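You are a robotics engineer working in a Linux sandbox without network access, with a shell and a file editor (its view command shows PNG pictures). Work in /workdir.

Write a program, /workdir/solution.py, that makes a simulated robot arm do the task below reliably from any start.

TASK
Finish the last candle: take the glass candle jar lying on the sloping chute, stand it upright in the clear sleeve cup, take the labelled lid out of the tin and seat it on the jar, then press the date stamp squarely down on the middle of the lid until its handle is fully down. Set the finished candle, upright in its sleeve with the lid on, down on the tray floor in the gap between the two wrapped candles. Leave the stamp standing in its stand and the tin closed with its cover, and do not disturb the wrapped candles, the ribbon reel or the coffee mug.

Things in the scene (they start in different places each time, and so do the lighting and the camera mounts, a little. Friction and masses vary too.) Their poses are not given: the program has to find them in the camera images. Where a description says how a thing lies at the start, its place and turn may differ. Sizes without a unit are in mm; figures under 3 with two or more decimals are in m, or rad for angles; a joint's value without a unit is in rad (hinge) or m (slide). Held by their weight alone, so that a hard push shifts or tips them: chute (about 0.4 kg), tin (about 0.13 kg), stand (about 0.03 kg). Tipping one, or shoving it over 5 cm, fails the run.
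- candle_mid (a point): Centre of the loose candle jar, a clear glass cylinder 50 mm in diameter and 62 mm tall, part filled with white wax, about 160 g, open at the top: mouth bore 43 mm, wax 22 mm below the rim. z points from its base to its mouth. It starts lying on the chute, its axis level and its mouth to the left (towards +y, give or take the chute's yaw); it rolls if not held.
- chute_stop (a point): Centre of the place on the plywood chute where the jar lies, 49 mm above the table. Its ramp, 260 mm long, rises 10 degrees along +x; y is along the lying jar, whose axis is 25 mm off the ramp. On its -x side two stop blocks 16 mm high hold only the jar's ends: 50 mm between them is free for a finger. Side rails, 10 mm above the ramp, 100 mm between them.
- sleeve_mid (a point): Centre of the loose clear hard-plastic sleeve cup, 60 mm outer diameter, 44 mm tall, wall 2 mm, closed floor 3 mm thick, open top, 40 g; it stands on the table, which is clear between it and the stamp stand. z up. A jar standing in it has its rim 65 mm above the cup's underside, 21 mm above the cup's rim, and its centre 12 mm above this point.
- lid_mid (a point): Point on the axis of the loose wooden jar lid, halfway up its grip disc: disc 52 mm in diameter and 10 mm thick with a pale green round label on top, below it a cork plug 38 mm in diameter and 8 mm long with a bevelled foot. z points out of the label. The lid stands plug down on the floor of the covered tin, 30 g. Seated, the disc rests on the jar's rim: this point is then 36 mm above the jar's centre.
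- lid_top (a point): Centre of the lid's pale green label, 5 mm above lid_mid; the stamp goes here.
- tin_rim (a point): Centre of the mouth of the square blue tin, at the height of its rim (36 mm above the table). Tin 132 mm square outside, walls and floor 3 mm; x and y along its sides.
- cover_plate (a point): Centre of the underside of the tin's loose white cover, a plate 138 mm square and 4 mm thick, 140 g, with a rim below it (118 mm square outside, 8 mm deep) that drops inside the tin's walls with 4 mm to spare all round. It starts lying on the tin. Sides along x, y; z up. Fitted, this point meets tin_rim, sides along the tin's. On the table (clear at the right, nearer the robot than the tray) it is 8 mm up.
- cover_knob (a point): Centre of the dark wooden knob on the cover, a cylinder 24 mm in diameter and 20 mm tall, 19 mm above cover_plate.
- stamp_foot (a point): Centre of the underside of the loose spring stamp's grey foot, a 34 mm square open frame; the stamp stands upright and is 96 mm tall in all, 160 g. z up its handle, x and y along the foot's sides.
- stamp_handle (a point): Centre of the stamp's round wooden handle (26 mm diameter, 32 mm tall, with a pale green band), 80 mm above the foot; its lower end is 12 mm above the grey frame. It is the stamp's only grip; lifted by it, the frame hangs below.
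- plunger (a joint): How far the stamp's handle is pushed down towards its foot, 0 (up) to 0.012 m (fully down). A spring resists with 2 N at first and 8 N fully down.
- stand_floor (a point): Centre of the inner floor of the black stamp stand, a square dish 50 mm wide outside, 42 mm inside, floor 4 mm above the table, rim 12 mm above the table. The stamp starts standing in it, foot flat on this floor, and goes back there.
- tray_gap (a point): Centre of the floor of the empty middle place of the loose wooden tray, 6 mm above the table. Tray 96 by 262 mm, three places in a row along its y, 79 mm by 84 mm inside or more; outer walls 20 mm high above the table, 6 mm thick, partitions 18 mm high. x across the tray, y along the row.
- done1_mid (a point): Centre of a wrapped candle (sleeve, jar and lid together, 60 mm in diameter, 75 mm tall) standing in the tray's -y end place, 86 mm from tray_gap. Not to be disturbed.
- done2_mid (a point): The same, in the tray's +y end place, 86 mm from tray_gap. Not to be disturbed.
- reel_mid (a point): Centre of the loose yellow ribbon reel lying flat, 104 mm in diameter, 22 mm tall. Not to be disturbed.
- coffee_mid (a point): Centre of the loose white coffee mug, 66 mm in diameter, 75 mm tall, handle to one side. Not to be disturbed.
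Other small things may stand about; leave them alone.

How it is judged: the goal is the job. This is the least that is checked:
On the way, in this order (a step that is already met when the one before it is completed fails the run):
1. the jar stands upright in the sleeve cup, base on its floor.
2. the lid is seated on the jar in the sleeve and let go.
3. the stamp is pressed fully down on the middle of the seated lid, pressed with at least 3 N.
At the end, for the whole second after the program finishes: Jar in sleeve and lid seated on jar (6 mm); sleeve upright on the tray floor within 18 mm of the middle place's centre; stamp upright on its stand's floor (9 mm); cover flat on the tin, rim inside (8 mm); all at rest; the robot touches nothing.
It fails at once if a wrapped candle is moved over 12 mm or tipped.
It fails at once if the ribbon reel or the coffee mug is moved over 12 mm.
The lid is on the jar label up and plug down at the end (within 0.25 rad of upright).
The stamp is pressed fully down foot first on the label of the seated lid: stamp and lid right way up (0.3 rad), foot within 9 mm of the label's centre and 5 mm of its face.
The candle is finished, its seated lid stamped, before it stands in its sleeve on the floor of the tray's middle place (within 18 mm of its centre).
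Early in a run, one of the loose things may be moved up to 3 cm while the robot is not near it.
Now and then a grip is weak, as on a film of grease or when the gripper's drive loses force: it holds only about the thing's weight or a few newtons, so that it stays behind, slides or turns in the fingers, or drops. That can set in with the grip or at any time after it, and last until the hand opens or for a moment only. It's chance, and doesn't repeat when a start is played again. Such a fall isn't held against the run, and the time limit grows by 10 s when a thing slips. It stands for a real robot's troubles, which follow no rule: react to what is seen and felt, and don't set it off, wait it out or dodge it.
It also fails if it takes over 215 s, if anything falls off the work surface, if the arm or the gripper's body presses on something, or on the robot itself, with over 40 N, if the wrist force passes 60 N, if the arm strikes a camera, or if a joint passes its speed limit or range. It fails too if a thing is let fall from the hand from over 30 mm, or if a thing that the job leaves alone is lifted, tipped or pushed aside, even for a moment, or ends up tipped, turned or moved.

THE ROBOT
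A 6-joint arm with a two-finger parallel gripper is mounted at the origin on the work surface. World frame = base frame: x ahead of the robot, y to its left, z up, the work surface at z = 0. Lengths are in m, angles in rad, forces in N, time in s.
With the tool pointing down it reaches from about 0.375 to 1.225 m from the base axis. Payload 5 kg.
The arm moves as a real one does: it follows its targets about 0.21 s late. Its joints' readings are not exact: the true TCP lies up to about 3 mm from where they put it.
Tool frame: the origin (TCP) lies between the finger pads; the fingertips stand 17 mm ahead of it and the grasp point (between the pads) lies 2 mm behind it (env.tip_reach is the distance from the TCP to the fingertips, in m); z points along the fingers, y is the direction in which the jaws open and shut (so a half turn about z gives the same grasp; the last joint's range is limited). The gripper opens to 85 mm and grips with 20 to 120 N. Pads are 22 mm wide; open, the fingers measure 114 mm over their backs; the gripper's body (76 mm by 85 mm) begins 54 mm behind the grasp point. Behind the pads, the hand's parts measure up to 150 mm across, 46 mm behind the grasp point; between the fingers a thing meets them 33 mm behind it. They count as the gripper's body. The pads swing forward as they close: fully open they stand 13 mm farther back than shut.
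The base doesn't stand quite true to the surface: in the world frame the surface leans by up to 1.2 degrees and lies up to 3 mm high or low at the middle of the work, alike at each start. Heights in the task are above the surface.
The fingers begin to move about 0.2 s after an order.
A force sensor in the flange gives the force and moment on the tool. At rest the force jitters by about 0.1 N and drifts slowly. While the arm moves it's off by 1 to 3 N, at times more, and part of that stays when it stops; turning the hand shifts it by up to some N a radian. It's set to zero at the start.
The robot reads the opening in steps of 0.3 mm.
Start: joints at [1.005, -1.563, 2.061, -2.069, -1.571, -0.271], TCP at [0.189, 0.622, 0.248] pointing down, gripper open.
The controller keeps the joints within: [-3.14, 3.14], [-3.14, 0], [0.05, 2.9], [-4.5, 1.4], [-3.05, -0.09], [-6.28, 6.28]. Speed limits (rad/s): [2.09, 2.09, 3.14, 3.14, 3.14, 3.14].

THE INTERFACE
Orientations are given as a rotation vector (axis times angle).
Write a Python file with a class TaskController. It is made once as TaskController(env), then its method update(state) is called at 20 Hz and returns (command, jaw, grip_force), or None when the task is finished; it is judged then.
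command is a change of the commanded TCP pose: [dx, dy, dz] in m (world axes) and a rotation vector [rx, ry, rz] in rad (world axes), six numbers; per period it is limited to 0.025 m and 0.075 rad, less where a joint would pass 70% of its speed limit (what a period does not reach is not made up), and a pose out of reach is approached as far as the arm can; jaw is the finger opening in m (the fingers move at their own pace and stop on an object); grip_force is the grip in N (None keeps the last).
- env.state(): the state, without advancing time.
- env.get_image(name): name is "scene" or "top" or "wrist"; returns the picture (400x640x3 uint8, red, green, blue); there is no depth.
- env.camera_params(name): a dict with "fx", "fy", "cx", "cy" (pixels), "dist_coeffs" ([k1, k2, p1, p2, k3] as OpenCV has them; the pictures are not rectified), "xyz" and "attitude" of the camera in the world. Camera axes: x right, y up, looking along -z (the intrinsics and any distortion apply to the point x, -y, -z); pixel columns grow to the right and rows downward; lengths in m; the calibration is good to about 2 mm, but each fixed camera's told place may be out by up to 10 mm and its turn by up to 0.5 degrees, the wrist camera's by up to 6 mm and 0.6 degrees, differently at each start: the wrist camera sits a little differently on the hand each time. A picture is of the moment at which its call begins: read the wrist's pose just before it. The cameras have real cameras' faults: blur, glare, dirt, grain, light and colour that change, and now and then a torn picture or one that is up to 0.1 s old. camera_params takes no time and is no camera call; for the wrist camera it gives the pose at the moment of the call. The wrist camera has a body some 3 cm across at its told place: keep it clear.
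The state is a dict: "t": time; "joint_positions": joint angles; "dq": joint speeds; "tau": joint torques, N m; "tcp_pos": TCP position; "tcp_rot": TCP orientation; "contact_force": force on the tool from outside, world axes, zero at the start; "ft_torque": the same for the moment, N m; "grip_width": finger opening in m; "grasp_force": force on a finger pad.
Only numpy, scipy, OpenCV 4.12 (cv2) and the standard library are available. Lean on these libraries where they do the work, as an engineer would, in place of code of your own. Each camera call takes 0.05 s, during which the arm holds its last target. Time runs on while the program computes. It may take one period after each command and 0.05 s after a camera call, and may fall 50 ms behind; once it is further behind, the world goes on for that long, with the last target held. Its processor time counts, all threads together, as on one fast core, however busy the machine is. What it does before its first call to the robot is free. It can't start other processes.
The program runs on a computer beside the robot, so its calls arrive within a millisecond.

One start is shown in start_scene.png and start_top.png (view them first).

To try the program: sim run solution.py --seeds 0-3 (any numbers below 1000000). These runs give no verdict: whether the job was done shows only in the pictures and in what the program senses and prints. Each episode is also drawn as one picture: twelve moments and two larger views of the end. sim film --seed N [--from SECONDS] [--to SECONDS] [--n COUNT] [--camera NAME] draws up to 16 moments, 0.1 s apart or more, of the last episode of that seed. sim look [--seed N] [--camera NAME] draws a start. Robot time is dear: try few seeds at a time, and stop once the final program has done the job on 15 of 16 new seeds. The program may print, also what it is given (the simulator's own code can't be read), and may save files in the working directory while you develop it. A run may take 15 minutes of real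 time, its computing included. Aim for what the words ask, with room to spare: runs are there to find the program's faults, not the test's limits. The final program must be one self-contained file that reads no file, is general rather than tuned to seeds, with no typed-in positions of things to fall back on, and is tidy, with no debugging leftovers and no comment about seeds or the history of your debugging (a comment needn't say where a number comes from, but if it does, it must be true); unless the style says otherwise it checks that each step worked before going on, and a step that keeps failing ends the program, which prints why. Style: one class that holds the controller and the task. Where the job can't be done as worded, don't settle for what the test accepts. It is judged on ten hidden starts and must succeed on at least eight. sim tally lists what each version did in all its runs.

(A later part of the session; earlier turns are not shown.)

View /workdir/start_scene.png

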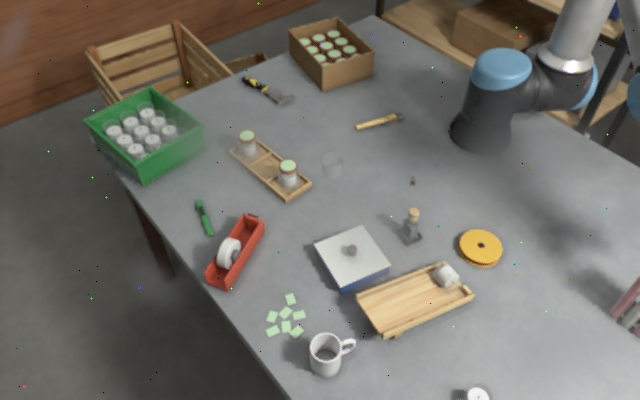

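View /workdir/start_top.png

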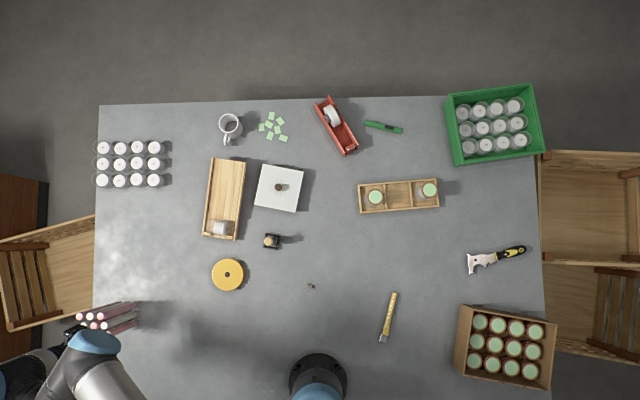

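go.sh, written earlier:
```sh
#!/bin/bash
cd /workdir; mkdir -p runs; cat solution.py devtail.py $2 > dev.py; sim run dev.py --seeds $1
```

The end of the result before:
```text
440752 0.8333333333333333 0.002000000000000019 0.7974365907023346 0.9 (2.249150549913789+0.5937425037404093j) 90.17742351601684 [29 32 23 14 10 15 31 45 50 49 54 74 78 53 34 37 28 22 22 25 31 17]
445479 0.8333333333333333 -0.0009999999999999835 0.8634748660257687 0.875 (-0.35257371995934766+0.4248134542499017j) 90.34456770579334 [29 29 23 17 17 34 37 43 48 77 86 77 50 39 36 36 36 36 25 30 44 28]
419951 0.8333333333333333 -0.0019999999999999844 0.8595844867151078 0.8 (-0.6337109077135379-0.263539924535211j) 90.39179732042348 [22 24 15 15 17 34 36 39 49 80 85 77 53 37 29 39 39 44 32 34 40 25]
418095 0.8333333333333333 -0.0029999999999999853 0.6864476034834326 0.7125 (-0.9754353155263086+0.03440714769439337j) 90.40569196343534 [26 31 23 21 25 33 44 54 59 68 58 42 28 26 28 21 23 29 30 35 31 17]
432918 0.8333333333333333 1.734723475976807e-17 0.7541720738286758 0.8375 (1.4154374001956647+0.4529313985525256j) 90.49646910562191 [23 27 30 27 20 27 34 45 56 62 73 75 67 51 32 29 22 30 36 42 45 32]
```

```bash
cd /workdir; ./go.sh 1-4 > out.txt; cat out.txt
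```

```text
seed 1: stopped at 27.42 s: the program stopped with an error, or used up its computing time (27.42 s, 1.87 s of it while the program computed)
  peaks (forces smoothed over 0.04 s; joint_speed as a share of its limit): {'wrist_N': 22.79, 'joint_speed': 0.44}
  printed:
    Traceback (most recent call last):
      File "/workdir/dev.py", line 1071, in update
        r = super().update(st)
      File "/workdir/dev.py", line 189, in update
        next(self.script)
        ~~~~^^^^^^^^^^^^^
      File "/workdir/dev.py", line 206, in run
        yield from self.attempt(step)
      File "/workdir/dev.py", line 216, in attempt
        return (yield from step())
                ^^^^^^^^^^^^^^^^^
      File "/workdir/dev.py", line 264, in put_jar_in_sleeve
        yield from self.stand_up("jar")
      File "/workdir/dev.py", line 396, in stand_up
        yield from self.grasp(lying, grasp)
      File "/workdir/dev.py", line 449, in grasp
        view = yield from self.photograph(frames=1)
               ^^^^^^^^^^^^^^^^^^^^^^^^^^^^^^^^^^^^
      File "/workdir/dev.py", line 724, in photograph
        self.view = self.make_view([self.env.get_image("wrist") for _ in range(frames)], camera, state)
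                    ~~~~~~~~~~~~~~^^^^^^^^^^^^^^^^^^^^^^^^^^^^^^^^^^^^^^^^^^^^^^^^^^^^^^^^^^^^^^^^^^^^^
      File "/workdir/dev.py", line 1080, in make_view
        s.shots.append((cv2.max(cv2.min(frames[0], frames[1]), cv2.min(cv2.max(frames[0], frames[1]), frames[2])), camera, state)); return v
                                                   ~~~~~~^^^
    IndexError: list index out of range
    id 418095
    14.2 calib [  5.6   1.9   0.8   3.9   0.1   2.4 -13.8 -15.5 -11.6]
    14.2 fit sleeve v0 [453.5 132.    0.    0. ] 0.83 
    14.2 fit mug v0 [749.6 153.1   0.    0. ] 1.00 
    14.2 fit mug v0 [360.  28.   0.   0.] 0.45 
    20.4 creep None True above floor 6.6
    24.0 fit chute v7 [503.  297.3   0.  150.4] 0.76 [14.2  2.7  0.  -5. ]
    27.2 grip 49.1 36 N [ 501.7  306.2   53.  1721.2 -174.5  785.4]
seed 2: stopped at 26.87 s: the program stopped with an error, or used up its computing time (26.87 s, 1.77 s of it while the program computed)
  peaks (forces smoothed over 0.04 s; joint_speed as a share of its limit): {'wrist_N': 21.02, 'joint_speed': 0.44}
  printed:
    Traceback (most recent call last):
      File "/workdir/dev.py", line 1071, in update
        r = super().update(st)
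      File "/workdir/dev.py", line 189, in update
        next(self.script)
        ~~~~^^^^^^^^^^^^^
      File "/workdir/dev.py", line 206, in run
        yield from self.attempt(step)
      File "/workdir/dev.py", line 216, in attempt
        return (yield from step())
                ^^^^^^^^^^^^^^^^^
      File "/workdir/dev.py", line 264, in put_jar_in_sleeve
        yield from self.stand_up("jar")
      File "/workdir/dev.py", line 396, in stand_up
        yield from self.grasp(lying, grasp)
      File "/workdir/dev.py", line 449, in grasp
        view = yield from self.photograph(frames=1)
               ^^^^^^^^^^^^^^^^^^^^^^^^^^^^^^^^^^^^
      File "/workdir/dev.py", line 724, in photograph
        self.view = self.make_view([self.env.get_image("wrist") for _ in range(frames)], camera, state)
                    ~~~~~~~~~~~~~~^^^^^^^^^^^^^^^^^^^^^^^^^^^^^^^^^^^^^^^^^^^^^^^^^^^^^^^^^^^^^^^^^^^^^
      File "/workdir/dev.py", line 1080, in make_view
        s.shots.append((cv2.max(cv2.min(frames[0], frames[1]), cv2.min(cv2.max(frames[0], frames[1]), frames[2])), camera, state)); return v
                                                   ~~~~~~^^^
    IndexError: list index out of range
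    id 432918
    14.2 calib [  2.7  -3.4  -7.2  -0.5  -1.9   0.1 -15.5  -7.5  -7. ]
    14.2 fit sleeve v0 [428.6 138.5   0.    0. ] 0.89 
    14.2 fit mug v0 [727.5 144.4   0.    0. ] 1.00 
    20.3 creep None True above floor 6.1
    23.5 fit chute v7 [ 477.   277.9    0.  -178.1] 0.73 [-1.1  0.   0.  -4.9]
    26.6 grip 48.8 36 N [ 479.3  290.7   53.  1392.7 -174.5  785.4]
seed 3: stopped at 27.98 s: the program stopped with an error, or used up its computing time (27.98 s, 1.73 s of it while the program computed)
  peaks (forces smoothed over 0.04 s; joint_speed as a share of its limit): {'wrist_N': 29.49, 'joint_speed': 0.47}
  printed:
    Traceback (most recent call last):
      File "/workdir/dev.py", line 1071, in update
        r = super().update(st)
      File "/workdir/dev.py", line 189, in update
        next(self.script)
        ~~~~^^^^^^^^^^^^^
      File "/workdir/dev.py", line 206, in run
        yield from self.attempt(step)
      File "/workdir/dev.py", line 216, in attempt
        return (yield from step())
                ^^^^^^^^^^^^^^^^^
      File "/workdir/dev.py", line 264, in put_jar_in_sleeve
        yield from self.stand_up("jar")
      File "/workdir/dev.py", line 396, in stand_up
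        yield from self.grasp(lying, grasp)
      File "/workdir/dev.py", line 449, in grasp
        view = yield from self.photograph(frames=1)
               ^^^^^^^^^^^^^^^^^^^^^^^^^^^^^^^^^^^^
      File "/workdir/dev.py", line 724, in photograph
        self.view = self.make_view([self.env.get_image("wrist") for _ in range(frames)], camera, state)
                    ~~~~~~~~~~~~~~^^^^^^^^^^^^^^^^^^^^^^^^^^^^^^^^^^^^^^^^^^^^^^^^^^^^^^^^^^^^^^^^^^^^^
      File "/workdir/dev.py", line 1080, in make_view
        s.shots.append((cv2.max(cv2.min(frames[0], frames[1]), cv2.min(cv2.max(frames[0], frames[1]), frames[2])), camera, state)); return v
                                                   ~~~~~~^^^
    IndexError: list index out of range
    id 445479
    14.2 calib [  6.    4.4  -0.4  -0.8   2.4   4.8 -14.8 -10.1  -8.6]
    14.2 fit sleeve v0 [ 468.6 -154.7    0.     0. ] 0.81 
    14.2 fit mug v0 [735.7 166.    0.    0. ] 1.00 
    14.2 fit mug v0 [357.   21.3   0.    0. ] 0.44 
    21.1 creep None True above floor 5.4
    24.6 fit chute v7 [469.3 270.9   0.   47.1] 0.73 [-1.2 -0.3  0.  -0.8]
    27.7 grip 49.1 36 N [ 468.8  281.9   53.  1617.9 -174.5  785.4]
seed 4: stopped at 27.89 s: the program stopped with an error, or used up its computing time (27.89 s, 1.94 s of it while the program computed)
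  peaks (forces smoothed over 0.04 s; joint_speed as a share of its limit): {'wrist_N': 22.06, 'joint_speed': 0.44}
  printed:
    Traceback (most recent call last):
      File "/workdir/dev.py", line 1071, in update
        r = super().update(st)
      File "/workdir/dev.py", line 189, in update
        next(self.script)
        ~~~~^^^^^^^^^^^^^
      File "/workdir/dev.py", line 206, in run
        yield from self.attempt(step)
      File "/workdir/dev.py", line 216, in attempt
        return (yield from step())
                ^^^^^^^^^^^^^^^^^
      File "/workdir/dev.py", line 264, in put_jar_in_sleeve
        yield from self.stand_up("jar")
      File "/workdir/dev.py", line 396, in stand_up
        yield from self.grasp(lying, grasp)
      File "/workdir/dev.py", line 449, in grasp
        view = yield from self.photograph(frames=1)
               ^^^^^^^^^^^^^^^^^^^^^^^^^^^^^^^^^^^^
      File "/workdir/dev.py", line 724, in photograph
        self.view = self.make_view([self.env.get_image("wrist") for _ in range(frames)], camera, state)
                    ~~~~~~~~~~~~~~^^^^^^^^^^^^^^^^^^^^^^^^^^^^^^^^^^^^^^^^^^^^^^^^^^^^^^^^^^^^^^^^^^^^^
      File "/workdir/dev.py", line 1080, in make_view
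        s.shots.append((cv2.max(cv2.min(frames[0], frames[1]), cv2.min(cv2.max(frames[0], frames[1]), frames[2])), camera, state)); return v
                                                   ~~~~~~^^^
    IndexError: list index out of range
    id 419951
    14.2 calib [  6.3   0.9   5.2  -0.    5.2  -1.9 -14.1 -16.3 -11.7]
    14.2 fit sleeve v0 [ 535.8 -148.7    0.     0. ] 0.72 
    14.2 fit sleeve v0 [811.2  97.7   0.    0. ] 0.54 
    14.2 fit sleeve v0 [806.2 153.3   0.    0. ] 0.41 
    21.1 creep None True above floor 6.0
    24.5 fit chute v7 [547.7 318.9   0.  -78.9] 0.73 [ 5.1  0.3  0.  -7.2]
    27.6 grip 49.1 36 N [ 548.5  328.8   53.  1491.9 -174.5  785.4]
seed 1 drawn, picture: /workdir/pics/film_25_1.png
seed 2 drawn, picture: /workdir/pics/film_25_2.png
seed 3 drawn, picture: /workdir/pics/film_25_3.png
seed 4 drawn, picture: /workdir/pics/film_25_4.png
4 run
```

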